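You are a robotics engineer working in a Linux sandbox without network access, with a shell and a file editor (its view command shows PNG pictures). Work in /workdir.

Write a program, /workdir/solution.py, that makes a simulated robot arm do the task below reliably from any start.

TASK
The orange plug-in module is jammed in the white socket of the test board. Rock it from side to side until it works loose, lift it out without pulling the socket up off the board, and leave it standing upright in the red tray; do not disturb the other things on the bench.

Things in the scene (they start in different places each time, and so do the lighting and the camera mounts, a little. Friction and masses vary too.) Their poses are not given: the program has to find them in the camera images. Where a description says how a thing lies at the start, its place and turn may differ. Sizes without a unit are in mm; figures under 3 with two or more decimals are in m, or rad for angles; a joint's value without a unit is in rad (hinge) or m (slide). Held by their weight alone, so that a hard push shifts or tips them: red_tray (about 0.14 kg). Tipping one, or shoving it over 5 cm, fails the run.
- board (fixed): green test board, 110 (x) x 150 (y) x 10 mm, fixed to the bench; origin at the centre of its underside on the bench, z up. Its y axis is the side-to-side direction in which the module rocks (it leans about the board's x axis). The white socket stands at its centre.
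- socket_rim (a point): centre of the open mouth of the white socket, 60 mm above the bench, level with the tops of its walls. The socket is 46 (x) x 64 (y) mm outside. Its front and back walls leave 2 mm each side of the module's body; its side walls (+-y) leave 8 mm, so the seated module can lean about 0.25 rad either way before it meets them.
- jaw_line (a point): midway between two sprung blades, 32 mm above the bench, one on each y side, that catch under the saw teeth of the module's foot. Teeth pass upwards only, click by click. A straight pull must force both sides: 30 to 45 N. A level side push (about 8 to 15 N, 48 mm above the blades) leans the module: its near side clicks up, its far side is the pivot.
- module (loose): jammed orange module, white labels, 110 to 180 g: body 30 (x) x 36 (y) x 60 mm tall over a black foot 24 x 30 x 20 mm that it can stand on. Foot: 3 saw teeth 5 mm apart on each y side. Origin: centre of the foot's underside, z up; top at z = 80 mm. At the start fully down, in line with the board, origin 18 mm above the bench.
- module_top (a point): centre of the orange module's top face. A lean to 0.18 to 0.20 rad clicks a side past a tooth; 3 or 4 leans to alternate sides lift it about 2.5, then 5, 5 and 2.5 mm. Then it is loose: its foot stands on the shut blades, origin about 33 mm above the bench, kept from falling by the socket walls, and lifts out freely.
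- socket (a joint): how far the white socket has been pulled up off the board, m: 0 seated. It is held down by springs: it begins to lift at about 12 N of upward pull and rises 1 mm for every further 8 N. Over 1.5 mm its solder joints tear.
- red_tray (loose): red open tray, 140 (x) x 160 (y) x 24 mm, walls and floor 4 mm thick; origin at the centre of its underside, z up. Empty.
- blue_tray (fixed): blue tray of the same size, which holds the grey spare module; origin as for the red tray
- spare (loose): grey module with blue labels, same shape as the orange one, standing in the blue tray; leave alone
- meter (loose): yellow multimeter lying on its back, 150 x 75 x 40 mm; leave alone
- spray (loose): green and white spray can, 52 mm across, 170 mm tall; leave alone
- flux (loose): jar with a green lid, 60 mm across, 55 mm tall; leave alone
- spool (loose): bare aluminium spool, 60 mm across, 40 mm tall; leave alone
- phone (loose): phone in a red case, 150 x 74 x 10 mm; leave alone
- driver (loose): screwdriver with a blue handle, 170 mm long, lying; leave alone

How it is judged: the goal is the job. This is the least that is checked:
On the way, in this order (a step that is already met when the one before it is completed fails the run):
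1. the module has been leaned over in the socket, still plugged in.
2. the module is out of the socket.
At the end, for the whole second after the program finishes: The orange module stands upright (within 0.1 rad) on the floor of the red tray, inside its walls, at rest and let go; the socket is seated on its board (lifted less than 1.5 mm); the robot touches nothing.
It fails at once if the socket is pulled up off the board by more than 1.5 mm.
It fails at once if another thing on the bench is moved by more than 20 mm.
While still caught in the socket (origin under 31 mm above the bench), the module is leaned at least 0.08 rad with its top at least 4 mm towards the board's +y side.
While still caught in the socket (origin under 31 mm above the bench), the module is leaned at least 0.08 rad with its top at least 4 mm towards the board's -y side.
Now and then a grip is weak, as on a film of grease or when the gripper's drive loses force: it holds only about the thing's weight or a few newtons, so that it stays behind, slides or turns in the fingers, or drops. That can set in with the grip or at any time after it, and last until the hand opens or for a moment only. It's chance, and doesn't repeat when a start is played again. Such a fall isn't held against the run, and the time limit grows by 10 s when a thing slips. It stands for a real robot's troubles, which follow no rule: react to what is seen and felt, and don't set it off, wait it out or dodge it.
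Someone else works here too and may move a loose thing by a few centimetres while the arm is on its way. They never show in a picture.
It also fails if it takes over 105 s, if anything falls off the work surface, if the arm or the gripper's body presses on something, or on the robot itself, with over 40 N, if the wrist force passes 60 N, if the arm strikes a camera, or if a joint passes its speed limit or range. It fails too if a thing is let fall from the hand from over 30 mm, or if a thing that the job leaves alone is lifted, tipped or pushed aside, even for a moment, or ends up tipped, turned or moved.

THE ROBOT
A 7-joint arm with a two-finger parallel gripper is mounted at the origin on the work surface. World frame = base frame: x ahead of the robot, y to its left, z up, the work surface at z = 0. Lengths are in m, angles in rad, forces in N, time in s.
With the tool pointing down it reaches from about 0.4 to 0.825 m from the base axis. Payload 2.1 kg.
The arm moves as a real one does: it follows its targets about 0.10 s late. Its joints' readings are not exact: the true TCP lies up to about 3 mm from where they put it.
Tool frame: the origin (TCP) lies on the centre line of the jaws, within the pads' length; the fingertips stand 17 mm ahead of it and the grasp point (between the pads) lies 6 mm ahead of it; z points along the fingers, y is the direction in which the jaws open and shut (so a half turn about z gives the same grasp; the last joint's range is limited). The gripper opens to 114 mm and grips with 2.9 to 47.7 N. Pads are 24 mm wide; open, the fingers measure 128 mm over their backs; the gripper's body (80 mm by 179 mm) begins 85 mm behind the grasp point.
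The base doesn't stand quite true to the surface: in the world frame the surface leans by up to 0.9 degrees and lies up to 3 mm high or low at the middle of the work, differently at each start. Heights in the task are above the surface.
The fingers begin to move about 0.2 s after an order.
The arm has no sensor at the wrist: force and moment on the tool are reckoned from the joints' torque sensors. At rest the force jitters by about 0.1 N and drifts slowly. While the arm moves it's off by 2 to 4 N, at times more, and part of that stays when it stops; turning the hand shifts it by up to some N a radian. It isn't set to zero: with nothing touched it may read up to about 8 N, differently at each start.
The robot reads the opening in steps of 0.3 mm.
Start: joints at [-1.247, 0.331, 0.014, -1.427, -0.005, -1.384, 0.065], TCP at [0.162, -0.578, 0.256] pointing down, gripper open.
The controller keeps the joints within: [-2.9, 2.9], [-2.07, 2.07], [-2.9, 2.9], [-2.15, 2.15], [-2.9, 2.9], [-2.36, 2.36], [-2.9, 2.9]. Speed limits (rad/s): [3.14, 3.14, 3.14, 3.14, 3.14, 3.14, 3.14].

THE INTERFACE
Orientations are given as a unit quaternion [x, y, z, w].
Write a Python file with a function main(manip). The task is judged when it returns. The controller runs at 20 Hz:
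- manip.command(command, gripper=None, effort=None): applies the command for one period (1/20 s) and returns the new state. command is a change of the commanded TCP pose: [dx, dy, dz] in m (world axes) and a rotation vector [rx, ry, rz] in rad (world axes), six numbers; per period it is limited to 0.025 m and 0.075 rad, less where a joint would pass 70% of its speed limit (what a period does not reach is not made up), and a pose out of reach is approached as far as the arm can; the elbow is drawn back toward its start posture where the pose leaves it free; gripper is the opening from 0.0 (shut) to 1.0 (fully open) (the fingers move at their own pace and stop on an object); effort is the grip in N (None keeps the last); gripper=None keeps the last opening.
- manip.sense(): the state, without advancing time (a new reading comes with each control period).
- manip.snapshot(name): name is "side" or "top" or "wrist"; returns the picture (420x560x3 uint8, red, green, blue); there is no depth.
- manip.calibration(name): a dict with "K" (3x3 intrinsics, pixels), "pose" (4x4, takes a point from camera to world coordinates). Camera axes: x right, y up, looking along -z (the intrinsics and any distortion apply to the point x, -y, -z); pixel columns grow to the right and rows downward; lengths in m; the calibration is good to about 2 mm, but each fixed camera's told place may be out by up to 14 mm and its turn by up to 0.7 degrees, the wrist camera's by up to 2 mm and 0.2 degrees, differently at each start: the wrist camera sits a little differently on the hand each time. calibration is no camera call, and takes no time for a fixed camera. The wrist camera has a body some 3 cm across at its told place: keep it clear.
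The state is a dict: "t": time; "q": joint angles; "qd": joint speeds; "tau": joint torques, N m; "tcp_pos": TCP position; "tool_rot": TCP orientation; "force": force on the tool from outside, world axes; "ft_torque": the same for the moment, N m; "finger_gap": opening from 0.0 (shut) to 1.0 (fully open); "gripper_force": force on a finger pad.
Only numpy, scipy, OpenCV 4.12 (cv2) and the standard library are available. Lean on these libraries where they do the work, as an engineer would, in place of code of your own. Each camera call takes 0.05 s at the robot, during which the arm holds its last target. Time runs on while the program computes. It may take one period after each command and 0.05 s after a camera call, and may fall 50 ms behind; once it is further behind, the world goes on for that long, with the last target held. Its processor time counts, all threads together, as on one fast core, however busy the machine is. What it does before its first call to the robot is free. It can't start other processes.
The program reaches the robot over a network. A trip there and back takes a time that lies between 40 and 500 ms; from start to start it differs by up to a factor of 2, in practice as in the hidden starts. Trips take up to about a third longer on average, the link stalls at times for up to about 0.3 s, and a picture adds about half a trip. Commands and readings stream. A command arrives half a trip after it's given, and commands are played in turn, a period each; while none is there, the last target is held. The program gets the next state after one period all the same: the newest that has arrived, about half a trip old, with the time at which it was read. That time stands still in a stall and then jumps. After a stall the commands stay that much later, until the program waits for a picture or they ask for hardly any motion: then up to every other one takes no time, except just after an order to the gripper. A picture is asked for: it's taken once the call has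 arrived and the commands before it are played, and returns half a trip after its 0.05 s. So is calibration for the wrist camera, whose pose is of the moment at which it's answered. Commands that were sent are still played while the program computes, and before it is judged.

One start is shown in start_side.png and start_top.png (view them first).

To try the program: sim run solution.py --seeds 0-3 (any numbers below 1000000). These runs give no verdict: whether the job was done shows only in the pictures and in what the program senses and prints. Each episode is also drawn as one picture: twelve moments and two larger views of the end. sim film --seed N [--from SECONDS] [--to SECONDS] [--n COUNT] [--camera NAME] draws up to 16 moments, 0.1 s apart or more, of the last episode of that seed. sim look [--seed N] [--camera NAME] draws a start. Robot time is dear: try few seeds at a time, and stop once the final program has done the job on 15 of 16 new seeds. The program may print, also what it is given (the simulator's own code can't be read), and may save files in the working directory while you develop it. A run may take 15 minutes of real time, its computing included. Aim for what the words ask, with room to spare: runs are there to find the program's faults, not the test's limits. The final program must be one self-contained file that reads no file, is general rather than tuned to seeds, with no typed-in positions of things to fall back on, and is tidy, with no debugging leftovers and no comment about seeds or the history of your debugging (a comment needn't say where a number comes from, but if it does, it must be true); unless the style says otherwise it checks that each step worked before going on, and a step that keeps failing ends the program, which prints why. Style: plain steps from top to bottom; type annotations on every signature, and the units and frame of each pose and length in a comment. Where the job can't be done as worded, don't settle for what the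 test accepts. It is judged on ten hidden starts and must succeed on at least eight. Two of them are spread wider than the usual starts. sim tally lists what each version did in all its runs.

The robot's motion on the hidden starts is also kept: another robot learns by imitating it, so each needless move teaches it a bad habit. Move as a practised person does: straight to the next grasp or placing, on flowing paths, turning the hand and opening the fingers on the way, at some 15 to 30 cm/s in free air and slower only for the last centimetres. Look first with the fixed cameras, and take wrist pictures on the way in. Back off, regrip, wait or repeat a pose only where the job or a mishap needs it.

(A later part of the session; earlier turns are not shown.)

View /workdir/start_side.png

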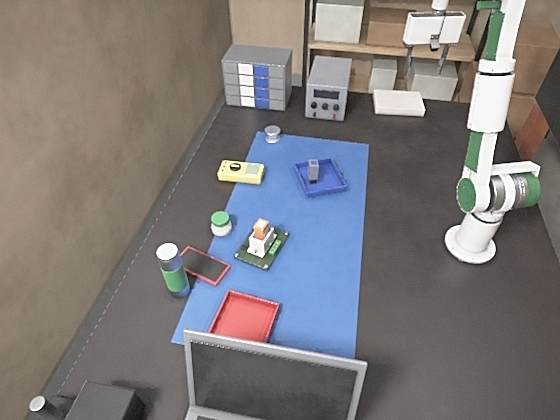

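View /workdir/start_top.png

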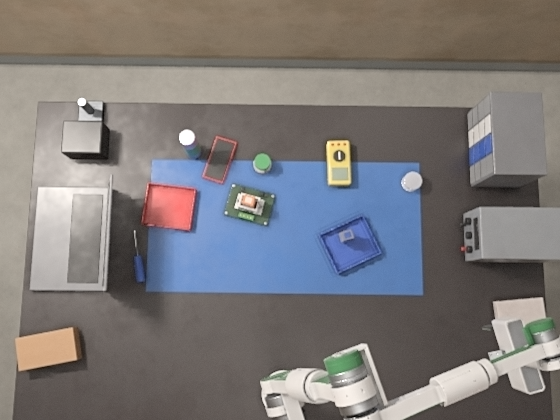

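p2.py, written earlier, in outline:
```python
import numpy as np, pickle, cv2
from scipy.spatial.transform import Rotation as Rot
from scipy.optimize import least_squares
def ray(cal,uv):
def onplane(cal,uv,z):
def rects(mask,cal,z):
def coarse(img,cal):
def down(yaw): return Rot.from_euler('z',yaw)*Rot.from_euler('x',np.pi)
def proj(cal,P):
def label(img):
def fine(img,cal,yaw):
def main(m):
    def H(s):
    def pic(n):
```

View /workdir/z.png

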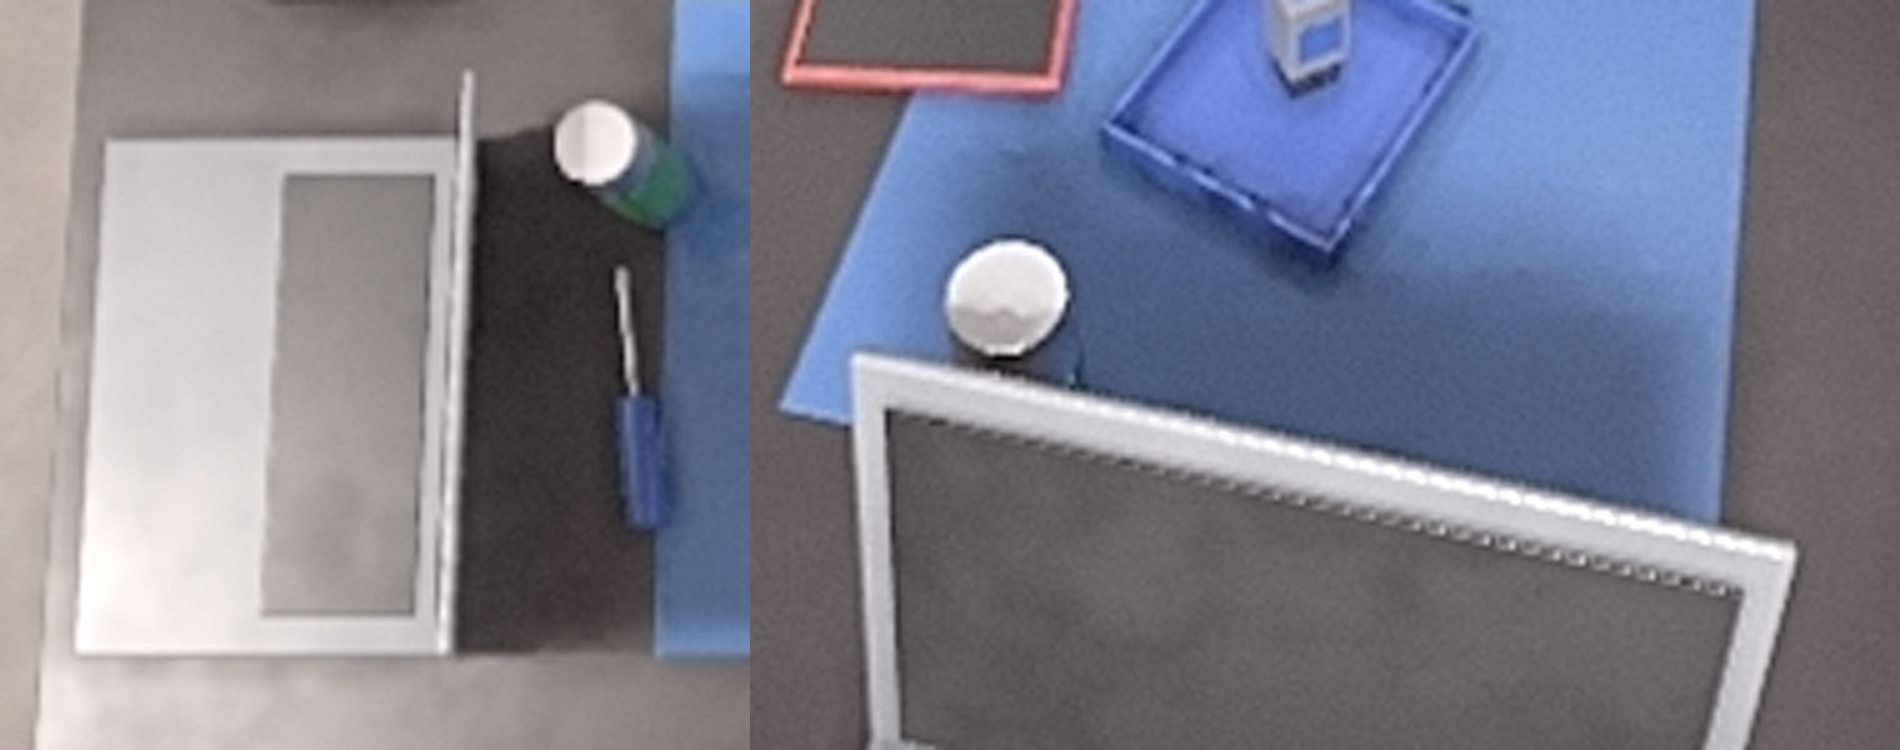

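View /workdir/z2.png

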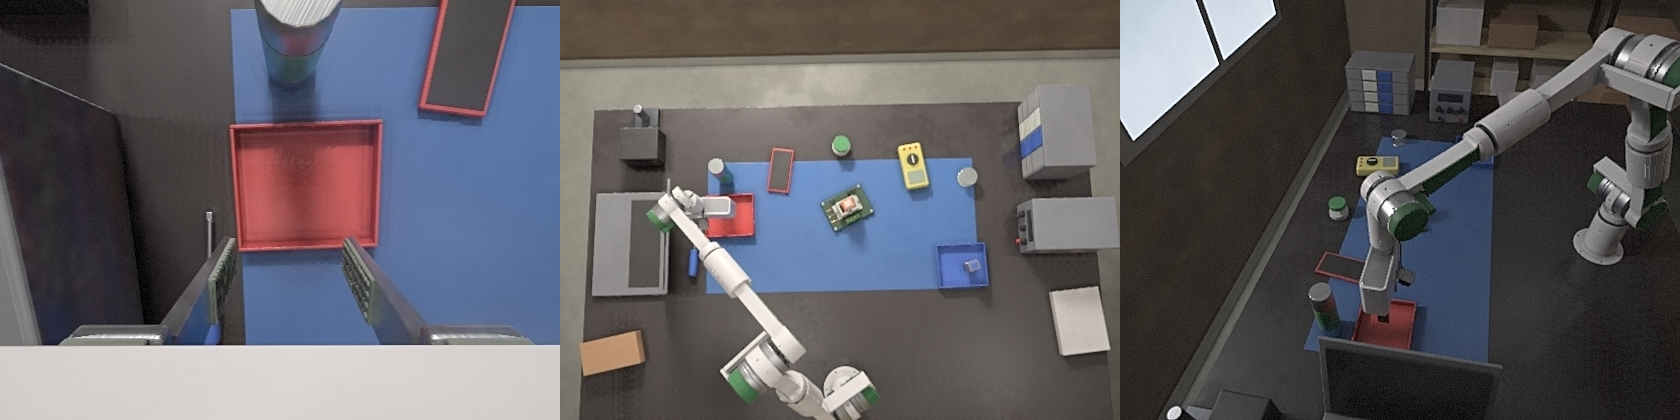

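```bash
cd /workdir; python3 -c "
import numpy as np,pickle
from p2 import *
E=pickle.load(open('d/p1_5865.pkl','rb'));ct,cs=E['pics'][0][2],E['pics'][1][2]
for a,b in (((468,72),(855,355)),((450,655),(1795,545)),((595,142),(1007,297))):
  u=np.array(a)/5+[10,160]-.4;v=(np.array(b)-[750,0])/5+[170,270]-.4
  r=least_squares(lambda p:np.r_[proj(ct,p)[0]-u,proj(cs,p)[0]-v],[.5,.5,.2]);print(r.x,r.fun)
import cv2
for s in range(46):
  b,t=coarse(cv2.imread(f'tops/{s}.png')[...,::-1].copy(),ct);print(s,np.round(b,2),np.round(t,3))
D=pickle.load(open('d/p1_5703.pkl','rb'));E=pickle.load(open('d/p1_5865.pkl','rb'))
cv2.imwrite('z.png',cv2.resize(np.hstack([E['pics'][6][1][60:260,200:400],E['pics'][-1][1][20:220,250:450],D['pics'][-1][1][160:360,180:380]]),None,fx=3,fy=3,interpolation=2)[...,::-1])
"
```

View /workdir/z.png

```text
[0.64900654 0.51808644 0.22246902] [ 0.82931736  4.5225403  -2.71783383 -0.60406429]
[0.31274121 0.51821433 0.23377345] [-0.63150602  2.98764588 -1.66856269 -0.47695593]
[0.61762379 0.45771453 0.16654093] [ 0.50776947  4.00645055 -2.57836793 -0.59591209]
0 [ 5.9000e-01 -3.0000e-02  1.0226e+02  1.4329e+02 -5.1000e-01] [  0.439  -0.254 140.701 160.788  -0.306]
1 [ 5.9000e-01 -3.0000e-02  1.0323e+02  1.3190e+02  4.4000e-01] [5.63000e-01 3.67000e-01 1.39537e+02 1.64647e+02 8.00000e-03]
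2 [ 5.800e-01  6.000e-02  9.864e+01  1.418e+02 -4.800e-01] [  0.443  -0.364 139.516 164.202  -0.23 ]
3 [ 5.0000e-01 -8.0000e-02  1.0226e+02  1.4125e+02 -1.0000e-02] [ 4.05000e-01 -4.01000e-01  1.42091e+02  1.66992e+02 -1.90000e-02]
4 [ 6.600e-01 -1.000e-02  9.157e+01  1.422e+02 -5.000e-01] [ 6.25000e-01  2.63000e-01  1.38014e+02  1.58727e+02 -4.80000e-02]
5 [  0.64   0.    89.42 141.52  -0.16] [ 5.23000e-01 -2.92000e-01  1.38762e+02  1.59490e+02 -1.59000e-01]
6 [ 6.0000e-02 -1.5000e-01  5.9510e+01  1.4194e+02  3.8000e-01] [  0.364  -0.195 142.461 157.585   0.183]
7 [ 5.5000e-01 -8.0000e-02  1.0020e+02  1.4191e+02 -3.4000e-01] [  0.473   0.196 138.806 161.562  -0.177]
8 [5.2000e-01 1.1000e-01 1.0299e+02 1.3285e+02 2.4000e-01] [  0.433  -0.412 151.127 167.623  -0.19 ]
9 [6.3000e-01 1.0000e-02 1.0117e+02 1.4177e+02 2.7000e-01] [  0.32   -0.369 147.724 172.603  -0.256]
10 [ 9.0000e-02 -1.5000e-01  4.8130e+01  1.1031e+02  2.3000e-01] [ 5.93000e-01  4.01000e-01  1.41834e+02  1.64497e+02 -1.24000e-01]
11 [ 5.1000e-01 -1.3000e-01  1.0246e+02  1.4049e+02 -4.8000e-01] [4.06000e-01 3.70000e-01 1.46291e+02 1.65291e+02 2.20000e-02]
12 [  0.42   0.17 100.33 142.98  -0.39] [ 6.26000e-01  2.21000e-01  1.37919e+02  1.55977e+02 -3.00000e-03]
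13 [  0.2   -0.79  55.73 114.72   0.68] [  0.561   0.233 140.297 157.457   0.183]
14 [ 5.6000e-01 -1.2000e-01  1.0411e+02  1.4076e+02  3.3000e-01] [  0.44    0.424 155.666 171.238  -0.299]
15 [  0.21  -0.8   55.01 112.78   0.65] [  0.525   0.295 136.104 156.464   0.174]
16 [ 5.1000e-01  3.0000e-02  8.7410e+01  1.4064e+02 -1.1000e-01] [3.50000e-01 2.84000e-01 1.43668e+02 1.64244e+02 1.31000e-01]
17 [5.3000e-01 1.0000e-02 4.8520e+01 1.2109e+02 2.6000e-01] [3.94000e-01 2.10000e-01 1.42356e+02 1.59313e+02 9.00000e-03]
18 [ 4.800e-01 -2.000e-02  8.792e+01  1.242e+02 -4.700e-01] [6.18000e-01 3.68000e-01 1.38828e+02 1.66161e+02 9.80000e-02]
19 [  0.2   -0.77  55.5  114.88   0.68] [ 3.63000e-01  2.23000e-01  1.40077e+02  1.58341e+02 -4.40000e-02]
20 [ 5.0000e-01 -7.0000e-02  7.5000e+01  1.4025e+02 -7.7000e-01] [ 4.98000e-01 -3.72000e-01  1.39134e+02  1.61935e+02 -1.48000e-01]
21 [ 6.0000e-02 -1.8000e-01  6.1270e+01  1.5099e+02  4.1000e-01] [ 4.01000e-01 -4.29000e-01  1.51883e+02  1.67964e+02  1.09000e-01]
22 [6.1000e-01 5.0000e-02 9.9320e+01 1.4502e+02 9.0000e-02] [  0.471   0.309 139.241 162.185  -0.276]
23 [ 5.3000e-01  1.3000e-01  8.7900e+01  1.3198e+02 -4.7000e-01] [ 6.32000e-01  3.07000e-01  1.37100e+02  1.60273e+02 -1.24000e-01]
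24 [  0.18  -0.81  57.78 116.77   0.63] [ 4.45000e-01 -2.80000e-01  1.35955e+02  1.58162e+02 -9.00000e-02]
25 [  0.24  -0.79  49.55 104.17   0.68] [  0.584  -0.395 142.623 165.501   0.267]
26 [ 8.0000e-02 -1.8000e-01  6.0490e+01  1.4522e+02  3.9000e-01] [ 4.43000e-01  2.77000e-01  1.38035e+02  1.59875e+02 -1.25000e-01]
27 [  0.66  -0.16  99.67 142.28  -0.26] [  0.59    0.376 146.078 170.715  -0.235]
28 [ 5.8000e-01  3.0000e-02  1.0101e+02  1.3975e+02 -5.0000e-01] [  0.582   0.385 150.369 168.441   0.186]
29 [ 5.6000e-01  8.0000e-02  1.0444e+02  1.4320e+02 -2.1000e-01] [3.90000e-01 2.66000e-01 1.39878e+02 1.61085e+02 7.00000e-02]
30 [ 1.0000e-01 -2.0000e-01  5.4700e+01  1.1664e+02  3.9000e-01] [ 4.95000e-01 -4.12000e-01  1.51446e+02  1.68332e+02  1.09000e-01]
31 [ 4.4000e-01 -6.0000e-02  9.9570e+01  1.3238e+02 -8.0000e-02] [  0.512   0.332 141.83  162.593   0.254]
32 [ 4.9000e-01  1.1000e-01  9.2200e+01  1.4201e+02 -2.0000e-01] [ 5.87000e-01 -3.41000e-01  1.39574e+02  1.62005e+02  3.60000e-02]
33 [ 5.9000e-01 -2.0000e-02  1.0206e+02  1.4541e+02 -3.3000e-01] [  0.458   0.217 139.312 160.348  -0.313]
34 [  0.18  -0.78  54.15 114.53   0.66] [ 4.78000e-01 -4.35000e-01  1.46092e+02  1.64525e+02  6.70000e-02]
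35 [  0.19  -0.82  56.81 119.45   0.66] [  0.604  -0.372 137.752 163.005  -0.202]
36 [ 7.0000e-02 -1.5000e-01  5.8030e+01  1.5103e+02  3.8000e-01] [ 5.74000e-01  3.41000e-01  1.39205e+02  1.61386e+02 -7.30000e-02]
37 [4.4000e-01 4.0000e-02 9.8160e+01 1.4663e+02 1.1000e-01] [ 4.20000e-01 -4.24000e-01  1.47198e+02  1.70297e+02  1.23000e-01]
38 [  0.12  -0.21  47.93 111.73   0.26] [  0.49    0.168 137.389 156.4    -0.285]
39 [ 4.5000e-01  6.0000e-02  9.6380e+01  1.3002e+02 -3.4000e-01] [ 5.36000e-01 -3.19000e-01  1.37576e+02  1.59467e+02  8.60000e-02]
40 [  0.19  -0.82  55.52 117.21   0.68] [  0.509  -0.407 144.338 165.597  -0.24 ]
41 [  0.22  -0.81  56.81 117.22   0.66] [  0.434   0.281 141.799 162.048   0.204]
42 [  0.2   -0.77  53.03 107.92   0.65] [  0.506  -0.367 143.426 166.331   0.207]
43 [ 5.2000e-01 -3.0000e-02  1.0487e+02  1.4183e+02  3.0000e-01] [  0.475  -0.251 141.57  163.173   0.206]
44 [4.2000e-01 1.0000e-02 9.9130e+01 1.4168e+02 4.1000e-01] [ 4.51000e-01 -3.35000e-01  1.36301e+02  1.56592e+02 -4.90000e-02]
45 [ 5.2000e-01 -5.0000e-02  1.0011e+02  1.3505e+02  2.3000e-01] [  0.439   0.254 139.536 159.709   0.183]
```

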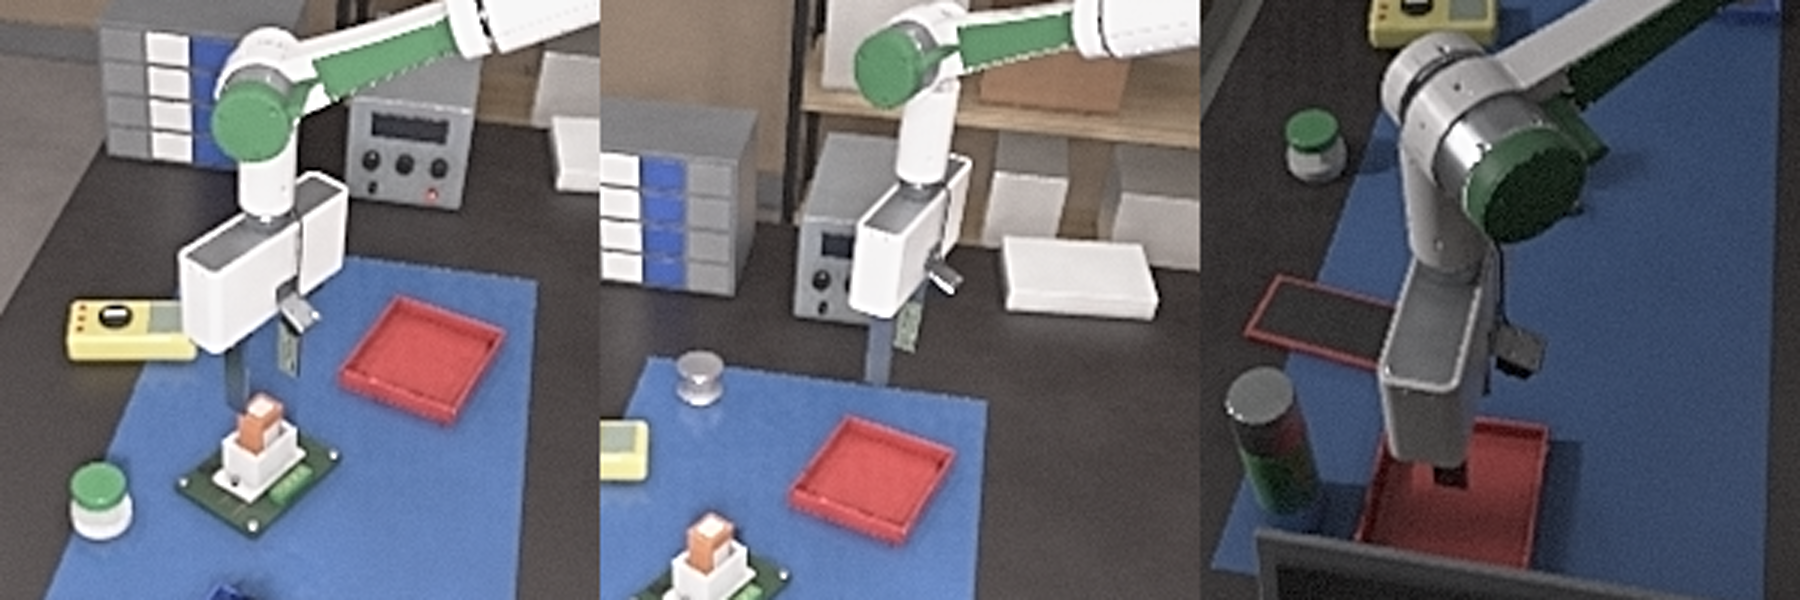

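```bash
cd /workdir; cat > fk.py <<'E'
import numpy as np,pickle,glob
from scipy.spatial.transform import Rotation as Rot
np.set_printoptions(precision=4,suppress=True,linewidth=160)
L=[s for f in glob.glob('d/p[13]_*.pkl') for s in pickle.load(open(f,'rb'))['log']][::3]
Q=np.array([s['q'] for s in L]);P=np.array([s['tcp_pos'] for s in L]);R=Rot.from_quat([s['tool_rot'] for s in L])
import itertools
def chain(q,sg):
    r=Rot.identity(len(q));o=[]
    for i in range(7):
        r=r*Rot.from_euler('zy'[i%2],sg[i]*q[:,i]);o.append(r)
    return o
best=min(itertools.product((1,-1),repeat=7),key=lambda sg:(lambda d:(d*d[0].inv()).magnitude().mean())(chain(Q,sg)[-1].inv()*R)-1e-9*sum(sg))
C=chain(Q,best);print(best,(C[-1].inv()*R)[0].as_rotvec(),(lambda d:(d*d[0].inv()).magnitude().max())(C[-1].inv()*R))
A=np.concatenate([np.tile(np.eye(3)[:,2:],(len(Q),1,1))]+[C[i].as_matrix()[:,:,c] for i,c in ((1,[2]),(2,[0,1]),(3,[0,2]),(4,[1]),(6,[0,1,2]))],2).reshape(-1,10)
x,res,*_=np.linalg.lstsq(A,P.ravel(),rcond=None);print(x,np.abs(A@x-P.ravel()).max())
E
python3 fk.py
```

```text
(1, 1, 1, -1, 1, -1, 1) [0.     0.     3.1416] 7.115158433687686e-16
[ 0.2649  0.4397  0.0197  0.0013  0.0122  0.4562 -0.045   0.0022  0.0043  0.3237] 0.016207540087704198
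```

```bash
cd /workdir; cat >> fk.py <<'E'
cols=((0,[0,1]),(1,[0,2]),(2,[0,1]),(3,[0,2]),(4,[0,1]),(5,[0,2]),(6,[0,1]))
A=np.concatenate([np.tile(np.eye(3)[:,2:],(len(Q),1,1))]+[C[i].as_matrix()[:,:,c] for i,c in cols],2).reshape(-1,15)
x,res,*_=np.linalg.lstsq(A,P.ravel(),rcond=None);print(x,np.abs(A@x-P.ravel()).max())
E
python3 fk.py
```

```text
(1, 1, 1, -1, 1, -1, 1) [0.     0.     3.1416] 7.115158433687686e-16
[ 0.2649  0.4397  0.0197  0.0013  0.0122  0.4562 -0.045   0.0022  0.0043  0.3237] 0.016207540087704198
[ 0.2136 -0.      0.0664 -0.      0.475   0.     -0.0673 -0.      0.4515 -0.     -0.0361  0.      0.3232  0.      0.    ] 6.661338147750939e-16
```

```bash
cd /workdir; cat > solution.py <<'E'
"""Rock the orange module out of its socket and stand it in the red tray.

Lengths are in m, angles in rad, forces in N and times in s. A Pose is a 4x4 matrix that
takes points from a thing's own frame to the world frame, unless a comment names another.
"""
from dataclasses import dataclass
from typing import Any, Callable, Optional, Sequence

import cv2
import numpy as np
from scipy.optimize import least_squares
from scipy.spatial.transform import Rotation

Array = np.ndarray
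Pose = np.ndarray
State = dict[str, Any]

# Robot
PERIOD = 0.05
MAX_OPENING = 0.114
FINGERTIP = 0.017                      # m ahead of the TCP, tool z
SHOULDER = np.array([0, 0, 0.214])     # m, world; the arm's own geometry
HAND_LENGTH = 0.323                    # m from the wrist's centre to the TCP
WRIST_REACH = (0.465, 0.88)            # m from the shoulder, clear of the elbow's limits
FAST, NEAR, SLOW = 0.28, 0.12, 0.02    # m/s: free air, close to things, feeling for contact
TURN_RATE = 0.9                        # rad/s
GRIP = 45.0                            # N

# Board: m, board frame
BOARD_SIZE = (0.110, 0.150)
BOARD_TOP = 0.010
JAW_LINE = 0.032
SOCKET_RIM = 0.060
SEATED = 0.018                         # height of the module's origin when fully down

# Module: m, module frame
BODY_SIZE = (0.030, 0.036)
LABEL_SIZE = (0.018, 0.022)            # white label on the top face
FOOT_TOP = 0.020
MODULE_TOP = 0.080
FOOT_HALF_WIDTH = 0.015
TOOTH_PITCH = 0.005
TEETH = 3
GRIP_HEIGHT = 0.055                    # where the fingertips hold it

# Red tray: m, tray frame
TRAY_SIZE = (0.140, 0.160)
TRAY_RIM = 0.024
TRAY_FLOOR = 0.004

# Rocking
FULL_LEAN = 0.24                       # rad: past the click, short of the socket's wall
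LAST_LEAN = 0.07                       # rad: the last tooth clicks just past upright
LEAN_RATE = 0.40                       # rad/s, mean over a stroke
LEASH = 0.004                          # m the target may lead the hand upwards; bounds the pull

ATTEMPTS = 4


class Mishap(Exception):
    """A step did not work, but the job can be taken up again."""


class Failure(Exception):
    """The job cannot go on."""


# ---------------------------------------------------------------- geometry

def shift(x: float = 0.0, y: float = 0.0, z: float = 0.0) -> Pose:
    """A translation, m."""
    pose = np.eye(4)
    pose[:3, 3] = x, y, z
    return pose


def turn(x: float = 0.0, y: float = 0.0, z: float = 0.0) -> Pose:
    """A rotation given as a rotation vector, rad."""
    pose = np.eye(4)
    pose[:3, :3] = cv2.Rodrigues(np.array([x, y, z], float))[0]
    return pose


def from_quaternion(position: Array, quaternion: Array) -> Pose:
    return shift(*position) @ turn(*Rotation.from_quat(quaternion).as_rotvec())


def relative(frame: Pose, pose: Pose) -> Pose:
    """`pose` expressed in `frame`."""
    return np.linalg.solve(frame, pose)


def at_height(pose: Pose, z: float) -> Pose:
    """`pose` moved straight up or down to world height z, m."""
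    return shift(z=z - pose[2, 3]) @ pose


def reachable(tcp: Pose) -> bool:
    wrist = (tcp @ shift(z=-HAND_LENGTH))[:3, 3]  # m, world
    return WRIST_REACH[0] < np.linalg.norm(wrist - SHOULDER) < WRIST_REACH[1]


DOWN = turn(x=np.pi)  # the tool pointing down with its jaws along y, in an upright thing's frame


# ---------------------------------------------------------------- vision

@dataclass
class View:
    image: Array       # RGB
    intrinsics: Array  # 3x3, pixels
    camera: Pose       # x right, y up, looking along -z

    def homography(self, plane: Pose) -> Array:
        """Takes (x, y, 1) in m on the xy plane of `plane` to pixels."""
        return self.intrinsics @ np.diag([1, -1, -1]) @ relative(self.camera, plane)[:3, [0, 1, 3]]

    def onto(self, plane: Pose, pixels: Array) -> Array:
        """Where the pixels' rays meet the xy plane of `plane`: m, in that frame."""
        points = np.asarray(pixels, float).reshape(-1, 1, 2)
        return cv2.perspectiveTransform(points, np.linalg.inv(self.homography(plane)))[:, 0]

    def plan(self, corner: Pose, size: tuple[float, float], cell: float) -> Array:
        """The picture redrawn on a plane: columns along x, rows along y, `cell` m a pixel."""
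        warp = self.homography(corner) @ np.diag([cell, cell, 1])
        shape = (round(size[0] / cell), round(size[1] / cell))
        return cv2.warpPerspective(self.image, warp, shape, flags=cv2.INTER_LINEAR | cv2.WARP_INVERSE_MAP)


def greenness(image: Array) -> Array:
    """0 to 1 for each pixel, whatever its brightness."""
    r, g, b = cv2.split(image.astype(np.float32))
    return np.clip((g - np.maximum(r, b)) / (0.08 * g + 2), 0, 1)


def redness(image: Array) -> Array:
    """0 to 1 for each pixel, whatever its brightness; orange does not count."""
    r, g, b = cv2.split(image.astype(np.float32))
    return np.clip((r - np.maximum(g, b)) / (0.2 * r + 5) - 0.7, 0, 1) * (g - b < 0.2 * (r - b))


def find_rectangle(view: View, colour: Callable[[Array], Array], size: tuple[float, float],
                   height: float, hole: tuple[float, float], name: str) -> Pose:
    """Search the arm's side of the bench for a coloured rectangle `height` m above it.

    `size` and the uncoloured `hole` in its middle are (x, y) in m. Returns the pose of the
    bench under its centre, with x pointing away from the robot.
    """
    cell, corner = 0.005, shift(0.15, -0.65, height)  # m, world: corner of the searched area
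    scores = colour(view.plan(corner, (0.8, 1.3), cell))
    half = round(np.hypot(*size) / 2 / cell) + 1
    x, y = np.meshgrid(*2 * [np.arange(-half, half + 1) * cell])
    best, pose = -1.0, corner
    for yaw in np.arange(-np.pi / 2, np.pi / 2, 0.06):
        u, v = abs(x * np.cos(yaw) + y * np.sin(yaw)), abs(y * np.cos(yaw) - x * np.sin(yaw))
        outer, inner = (np.clip(np.minimum(w / 2 - u, h / 2 - v) / cell + 0.5, 0, 1) for w, h in (size, hole))
        match = cv2.matchTemplate(scores, (outer - inner).astype(np.float32), cv2.TM_CCOEFF_NORMED)
        _, score, _, (column, row) = cv2.minMaxLoc(match)
        if score > best:
            best, pose = score, corner @ shift((column + half) * cell, (row + half) * cell, -height) @ turn(z=yaw)
    if best < 0.45:
        raise Failure(f"the {name} is not to be seen from the top camera")
    return pose


def measure_tray(view: View, guess: Pose) -> Pose:
    """The tray's pose from a wrist picture; its apparent width gives its height."""
    cell, span = 0.001, 0.36  # m
    corner = guess @ shift(-span / 2, -span / 2, TRAY_RIM)
    mask = (redness(view.plan(corner, (span, span), cell)) > 0.5).astype(np.uint8)
    mask = cv2.morphologyEx(mask, cv2.MORPH_CLOSE, np.ones((3, 3)))
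    mask = cv2.morphologyEx(mask, cv2.MORPH_OPEN, np.ones((17, 17)))  # drops the phone's thin red case
    outlines = cv2.findContours(mask, cv2.RETR_EXTERNAL, cv2.CHAIN_APPROX_SIMPLE)[0]
    if outlines:
        centre, sides, degrees = cv2.minAreaRect(max(outlines, key=cv2.contourArea))
        if degrees > 45:
            sides, degrees = sides[::-1], degrees - 90
        if np.allclose(np.multiply(sides, cell), TRAY_SIZE, atol=0.012):
            rim = corner @ shift(*np.multiply(centre, cell)) @ turn(z=np.radians(degrees))
            eye = view.camera[:3, 3]
            rim[:3, 3] = eye + (rim[:3, 3] - eye) * TRAY_SIZE[1] / (sides[1] * cell)
            return rim @ shift(z=-TRAY_RIM)
    raise Mishap("the red tray is not in the wrist picture")


def label_outlines(image: Array) -> list[Array]:
    """Sub-pixel outlines of the pale patches that are ringed by orange."""
    r, _, b = cv2.split(image.astype(np.float32))
    warmth, zoom, margin = r - b, 4, 4
    outlines, seen = [], set()
    for level in (0.22, 0.15, 0.09):
        contours, tree = cv2.findContours((warmth > level * (r + b + 10)).astype(np.uint8),
                                          cv2.RETR_CCOMP, cv2.CHAIN_APPROX_NONE)
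        for contour, links in zip(contours, tree[0] if contours else []):
            x, y, w, h = cv2.boundingRect(contour)
            middle = (x + w // 2, y + h // 2)
            if (links[3] < 0 or not 100 < cv2.contourArea(contour) < 4000 or min(x, y) < margin
                    or any(np.hypot(middle[0] - u, middle[1] - v) < 5 for u, v in seen)):
                continue
            patch = cv2.resize(warmth[y - margin:y + h + margin, x - margin:x + w + margin],
                               None, fx=zoom, fy=zoom, interpolation=cv2.INTER_CUBIC)
            rough = np.zeros(patch.shape, np.uint8)
            cv2.fillPoly(rough, [(contour - [x - margin, y - margin]) * zoom + zoom // 2], 1)
            near = cv2.dilate(rough, cv2.getStructuringElement(cv2.MORPH_ELLIPSE, (5 * zoom + 1,) * 2))
            edge = (np.median(patch[rough > 0]) + np.median(patch[near > rough])) / 2
            pale = ((patch < edge) & (near > 0)).astype(np.uint8)
            pieces = cv2.findContours(pale, cv2.RETR_EXTERNAL, cv2.CHAIN_APPROX_NONE)[0]
            if pieces:
                outline = max(pieces, key=cv2.contourArea)[::zoom, 0]
                outlines.append((outline + 0.5) / zoom - 0.5 + [x - margin, y - margin])
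                seen.add(middle)
    return outlines


def measure_module(view: View, guess: Pose, tilt: tuple[float, float], within: float) -> Optional[Pose]:
    """The module's pose from the label on its top, or None if no such label is in sight.

    The label lies less than `within` m from where `guess` puts it; `tilt` is by how much
    (rad) the module is likely to be tipped from the guess, about its x and y axes.
    """
    top = guess @ shift(z=MODULE_TOP)
    spread = np.array([within, within, 0.02, *tilt, 0.2])  # m and rad, label frame
    tolerance = 0.0003                                     # m, of a point on the label's edge
    best, found = 1.5, None
    for outline in label_outlines(view.image):
        centre = view.onto(top, outline).mean(axis=0)
        if np.linalg.norm(centre) > within:
            continue

        def misfit(change: Array) -> Array:
            points = view.onto(top @ shift(*change[:3]) @ turn(*change[3:]), outline)
            off_edge = (abs(points) - np.divide(LABEL_SIZE, 2)).max(axis=1)
            return np.r_[off_edge / tolerance, change / spread]

        fit = least_squares(misfit, np.r_[centre, np.zeros(4)], x_scale=spread, loss="soft_l1", max_nfev=20)
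        error = np.sqrt(np.mean(fit.fun ** 2))
        if error < best and np.linalg.norm(fit.x[:3]) < within:
            best, found = error, top @ shift(*fit.x[:3]) @ turn(*fit.x[3:]) @ shift(z=-MODULE_TOP)
    return found
E
cat > tv.py <<'E'
import pickle,glob,time
from solution import *
np.set_printoptions(precision=4,suppress=True,linewidth=160)
def show(p): return None if p is None else (np.round((p@shift(z=.08))[:3,3]*1e3,1),Rotation.from_matrix(p[:3,:3]).as_euler('xyz'))
E=pickle.load(open('d/p1_5865.pkl','rb'));ct=E['pics'][0][2]
T=[]
for s in range(46):
    im=cv2.imread(f'tops/{s}.png');v=View(im[...,::-1].copy(),ct['K'],ct['pose']);t=time.process_time()
    b=find_rectangle(v,greenness,BOARD_SIZE,.01,(.05,.08),'b');tr=find_rectangle(v,redness,TRAY_SIZE,.02,(0,0),'t');t=time.process_time()-t
    for p,sz,h in((b,BOARD_SIZE,.01),(tr,TRAY_SIZE,.02)):
        c=cv2.perspectiveTransform(np.array([[[1,1],[1,-1],[-1,-1],[-1,1]]])*np.array(sz)/2,v.homography(p@shift(z=h)))
        cv2.polylines(im,c.round().astype(np.int32),True,(0,255,255))
    T.append(im[120:320,110:450])
print(t);T+=T[:2]
cv2.imwrite('z.png',np.vstack([np.hstack(T[i:i+6]) for i in range(0,48,6)]))
for f,g in(('p1_5865',(.58,-.03,-.5)),('p1_5703',(.57,0,.43)),('p3_5865',(.58,-.03,-.5))):
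  D=pickle.load(open(f'd/{f}.pkl','rb'))
  for n,im,c,s in D['pics']:
    if n=='wrist':
      v=View(im,c['K'],c['pose']);t=time.process_time()
      m=measure_module(v,shift(g[0],g[1],.018)@turn(z=g[2]),(.01,.01),.06);print(f,s['tcp_pos'],show(m),round(time.process_time()-t,3))
      if m is None:
        try:print('tray',measure_tray(v,shift(*s['tcp_pos'][:2])@turn(z=Rotation.from_quat(s['tool_rot']).as_euler('xyz')[2]))[:3,3])
        except Mishap as e:print(e)
E
python3 tv.py
```

View /workdir/z.png

```text
0.12388992899999973
p1_5865 [ 0.5834 -0.0339  0.2547] (array([584.1, -30. , 102.8]), array([-0.0009, -0.0003, -0.4584])) 0.037
p1_5865 [ 0.5821 -0.0374  0.1837] (array([581.8, -37.3, 100. ]), array([ 0.0006,  0.001 , -0.4692])) 0.024
p1_5865 [ 0.5819 -0.0375  0.1387] (array([581.6, -36.9,  99.3]), array([-0.0023,  0.0018, -0.4766])) 0.026
p1_5865 [ 0.4354 -0.2564  0.1844] None 0.008
tray [ 0.4345 -0.2572 -0.0008]
p1_5703 [ 0.5679 -0.      0.2528] (array([587.6, -17. , 102.3]), array([-0.0013, -0.    ,  0.4585])) 0.025
p1_5703 [ 0.5675 -0.0008  0.1823] (array([587.4, -19. ,  97.5]), array([0.0004, 0.0024, 0.4581])) 0.02
p1_5703 [ 0.5671 -0.0009  0.1371] (array([586.9, -19.6,  97.7]), array([-0.0012,  0.0003,  0.4546])) 0.02
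p1_5703 [0.5469 0.3977 0.1828] None 0.016
tray [0.5649 0.3764 0.0033]
p3_5865 [ 0.5727 -0.0385  0.2246] (array([582.7, -33.5,  99.6]), array([ 0.0014, -0.0012, -0.4683])) 0.021
p3_5865 [ 0.5793 -0.0354  0.1484] (array([582.7, -36.9,  99.7]), array([ 0.0023,  0.0006, -0.4586])) 0.021
p3_5865 [ 0.5831 -0.033   0.0941] (array([583.3, -37.2, 101.7]), array([-0.0091, -0.009 , -0.474 ])) 0.025
p3_5865 [ 0.5827 -0.035   0.0948] (array([582.8, -37. , 101.4]), array([ 0.0003, -0.033 , -0.4796])) 0.026
p3_5865 [ 0.5897 -0.0212  0.0959] None 0.036
the red tray is not in the wrist picture
p3_5865 [ 0.578  -0.0484  0.1004] None 0.032
the red tray is not in the wrist picture
p3_5865 [ 0.5903 -0.0211  0.1072] None 0.066
the red tray is not in the wrist picture
p3_5865 [ 0.5814 -0.0365  0.1115] (array([581.5, -38.8, 118.2]), array([ 0.0416, -0.0415, -0.4593])) 0.049
p3_5865 [ 0.5842 -0.0326  0.1128] (array([584.8, -34.5, 120.3]), array([ 0.0006, -0.0504, -0.4726])) 0.054
p3_5865 [ 0.584  -0.0331  0.1348] (array([584.6, -35. , 142.4]), array([ 0.0014, -0.0513, -0.4728])) 0.04
```

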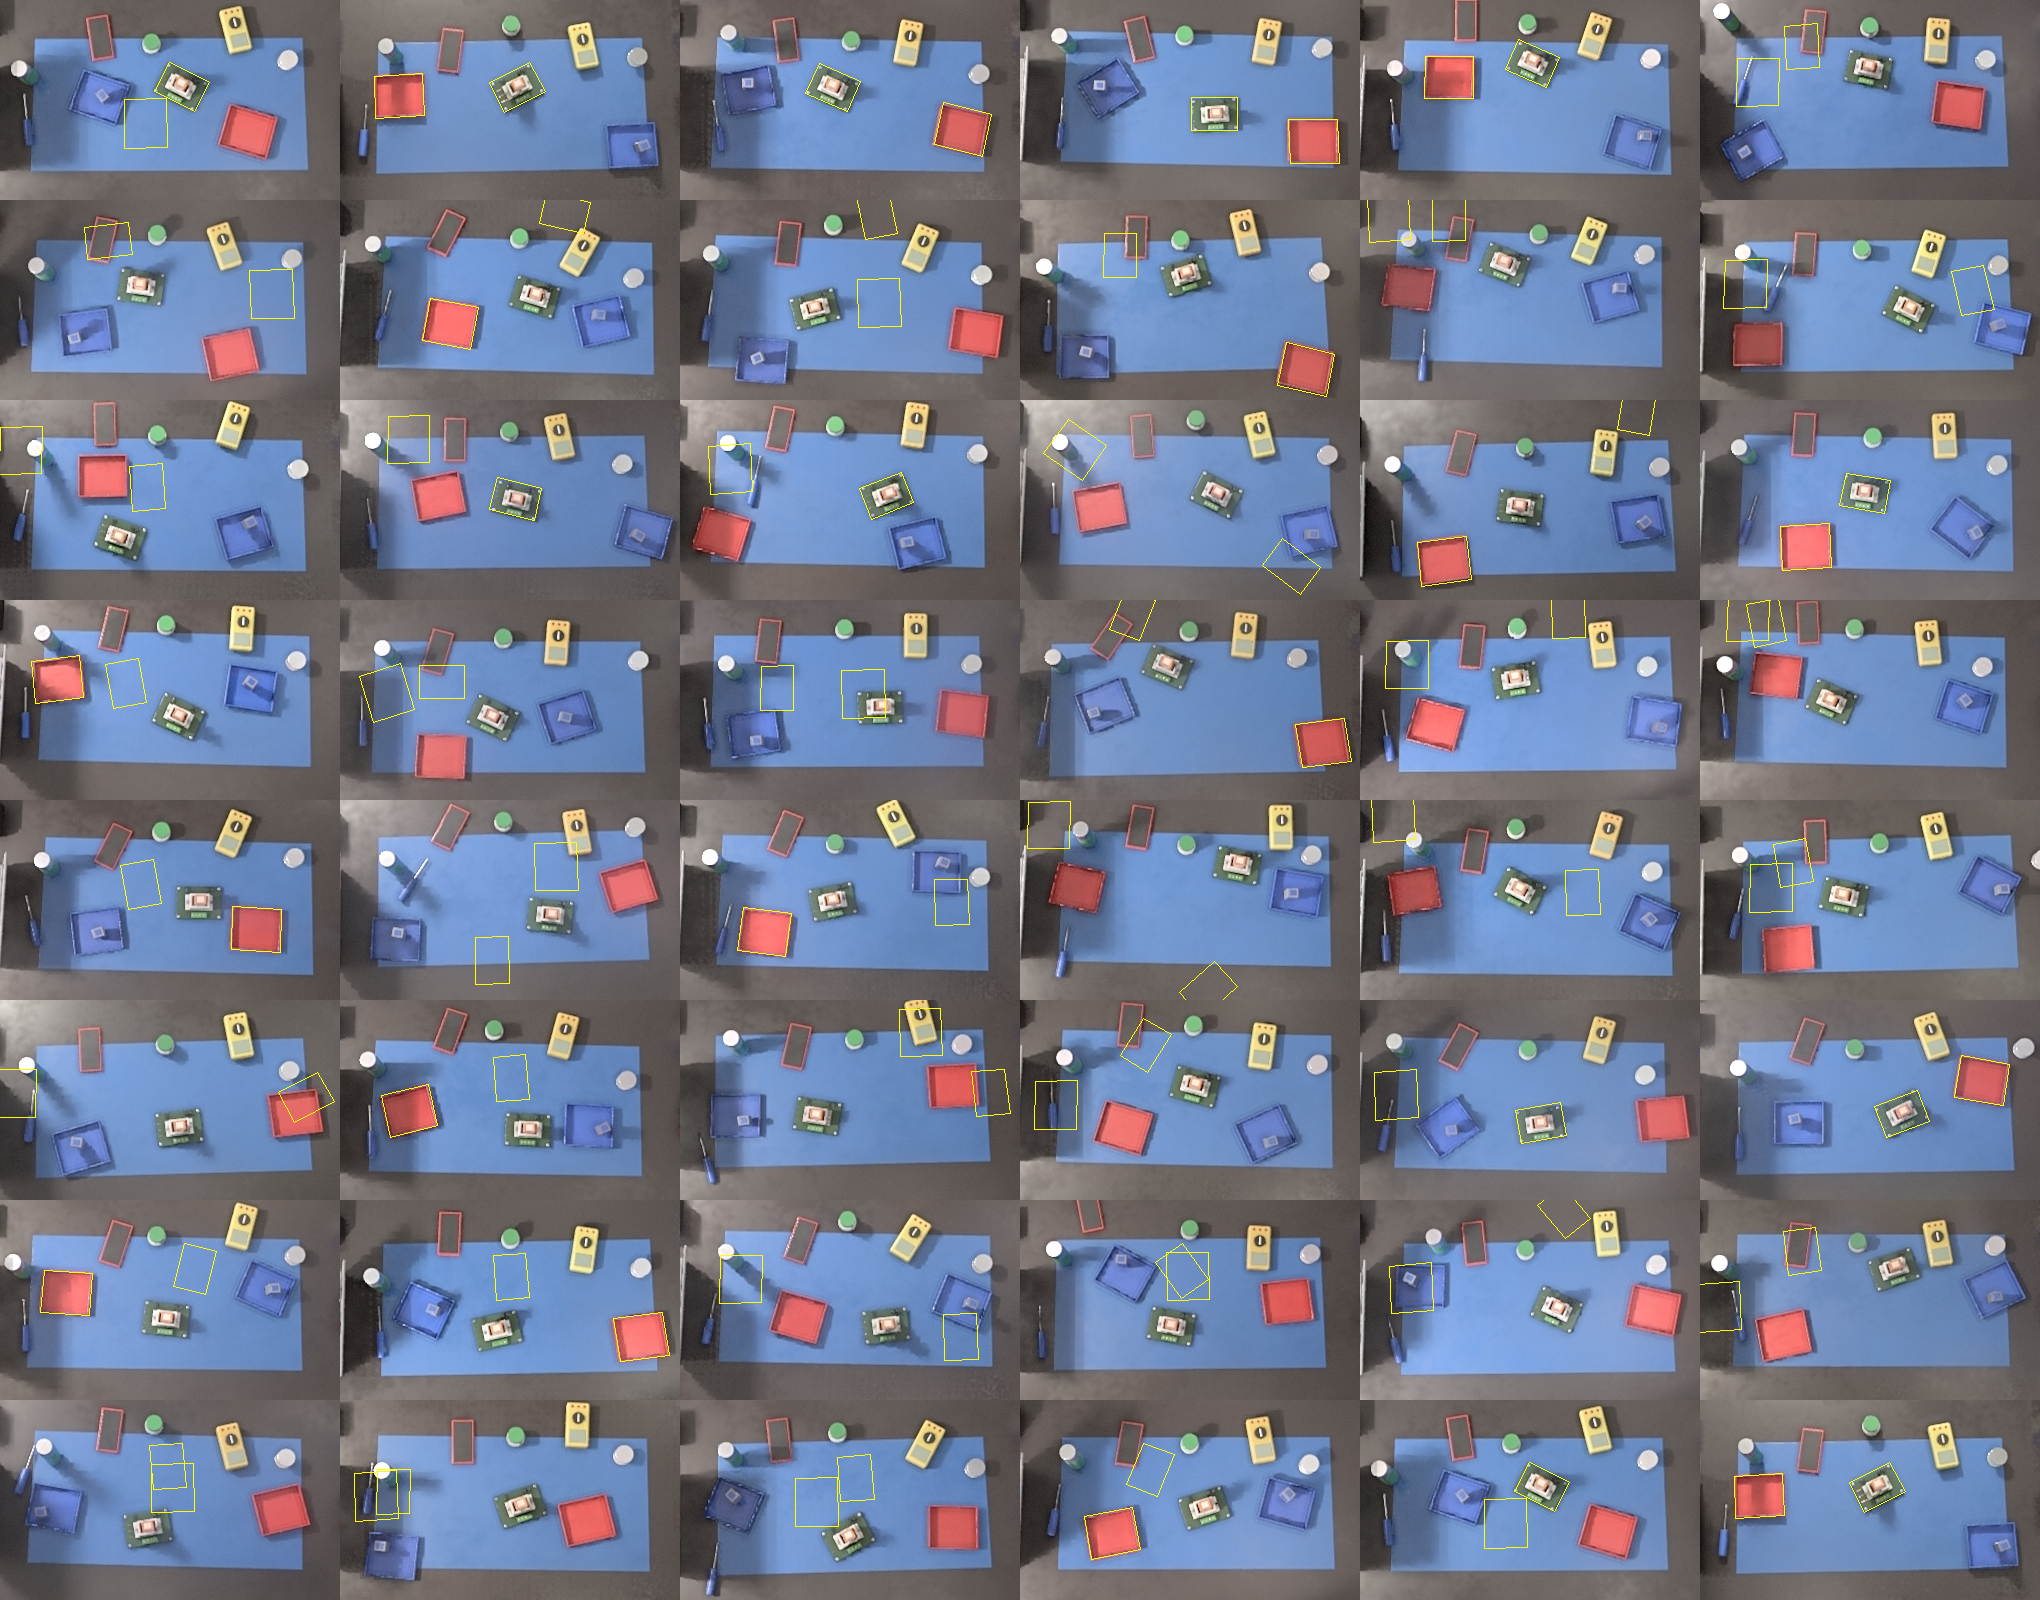

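```bash
cd /workdir; python3 - <<'E'
s=open('solution.py').read()
s=s.replace('''        match = cv2.matchTemplate(scores, (outer - inner).astype(np.float32), cv2.TM_CCOEFF_NORMED)
        _, score, _, (column, row) = cv2.minMaxLoc(match)
''','''        shape = (outer - inner).astype(np.float32)
        match = cv2.matchTemplate(scores, (1.5 * shape - 0.5) / shape.sum(), cv2.TM_CCORR)
        _, score, _, (column, row) = cv2.minMaxLoc(match)
''').replace("if best < 0.45:","if best < 0.35:")
open('solution.py','w').write(s)
E
sed 's/    if best < 0.35:/    print(round(best,2),end=" ")\n    if best < 0.:/' solution.py > sol_dbg.py; sed -i 's/from solution/from sol_dbg/' tv.py; python3 tv.py | head -1
```

View /workdir/z.png

```text
0.6 0.95 0.54 0.95 0.57 0.93 0.64 0.94 0.57 0.93 0.56 0.93 0.44 0.93 0.6 0.94 0.62 0.94 0.57 0.95 0.47 0.92 0.62 0.93 0.64 0.92 0.39 0.93 0.63 0.94 0.36 0.91 0.58 0.95 0.4 0.95 0.61 0.94 0.42 0.94 0.53 0.91 0.41 0.94 0.58 0.95 0.54 0.93 0.41 0.92 0.31 0.94 0.48 0.93 0.54 0.94 0.61 0.94 0.64 0.95 0.58 0.94 0.61 0.94 0.61 0.95 0.61 0.94 0.35 0.93 0.27 0.93 0.49 0.94 0.63 0.94 0.48 0.91 0.58 0.93 0.44 0.94 0.5 0.95 0.34 0.93 0.61 0.96 0.61 0.93 0.58 0.95 0.09765267199999972
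```

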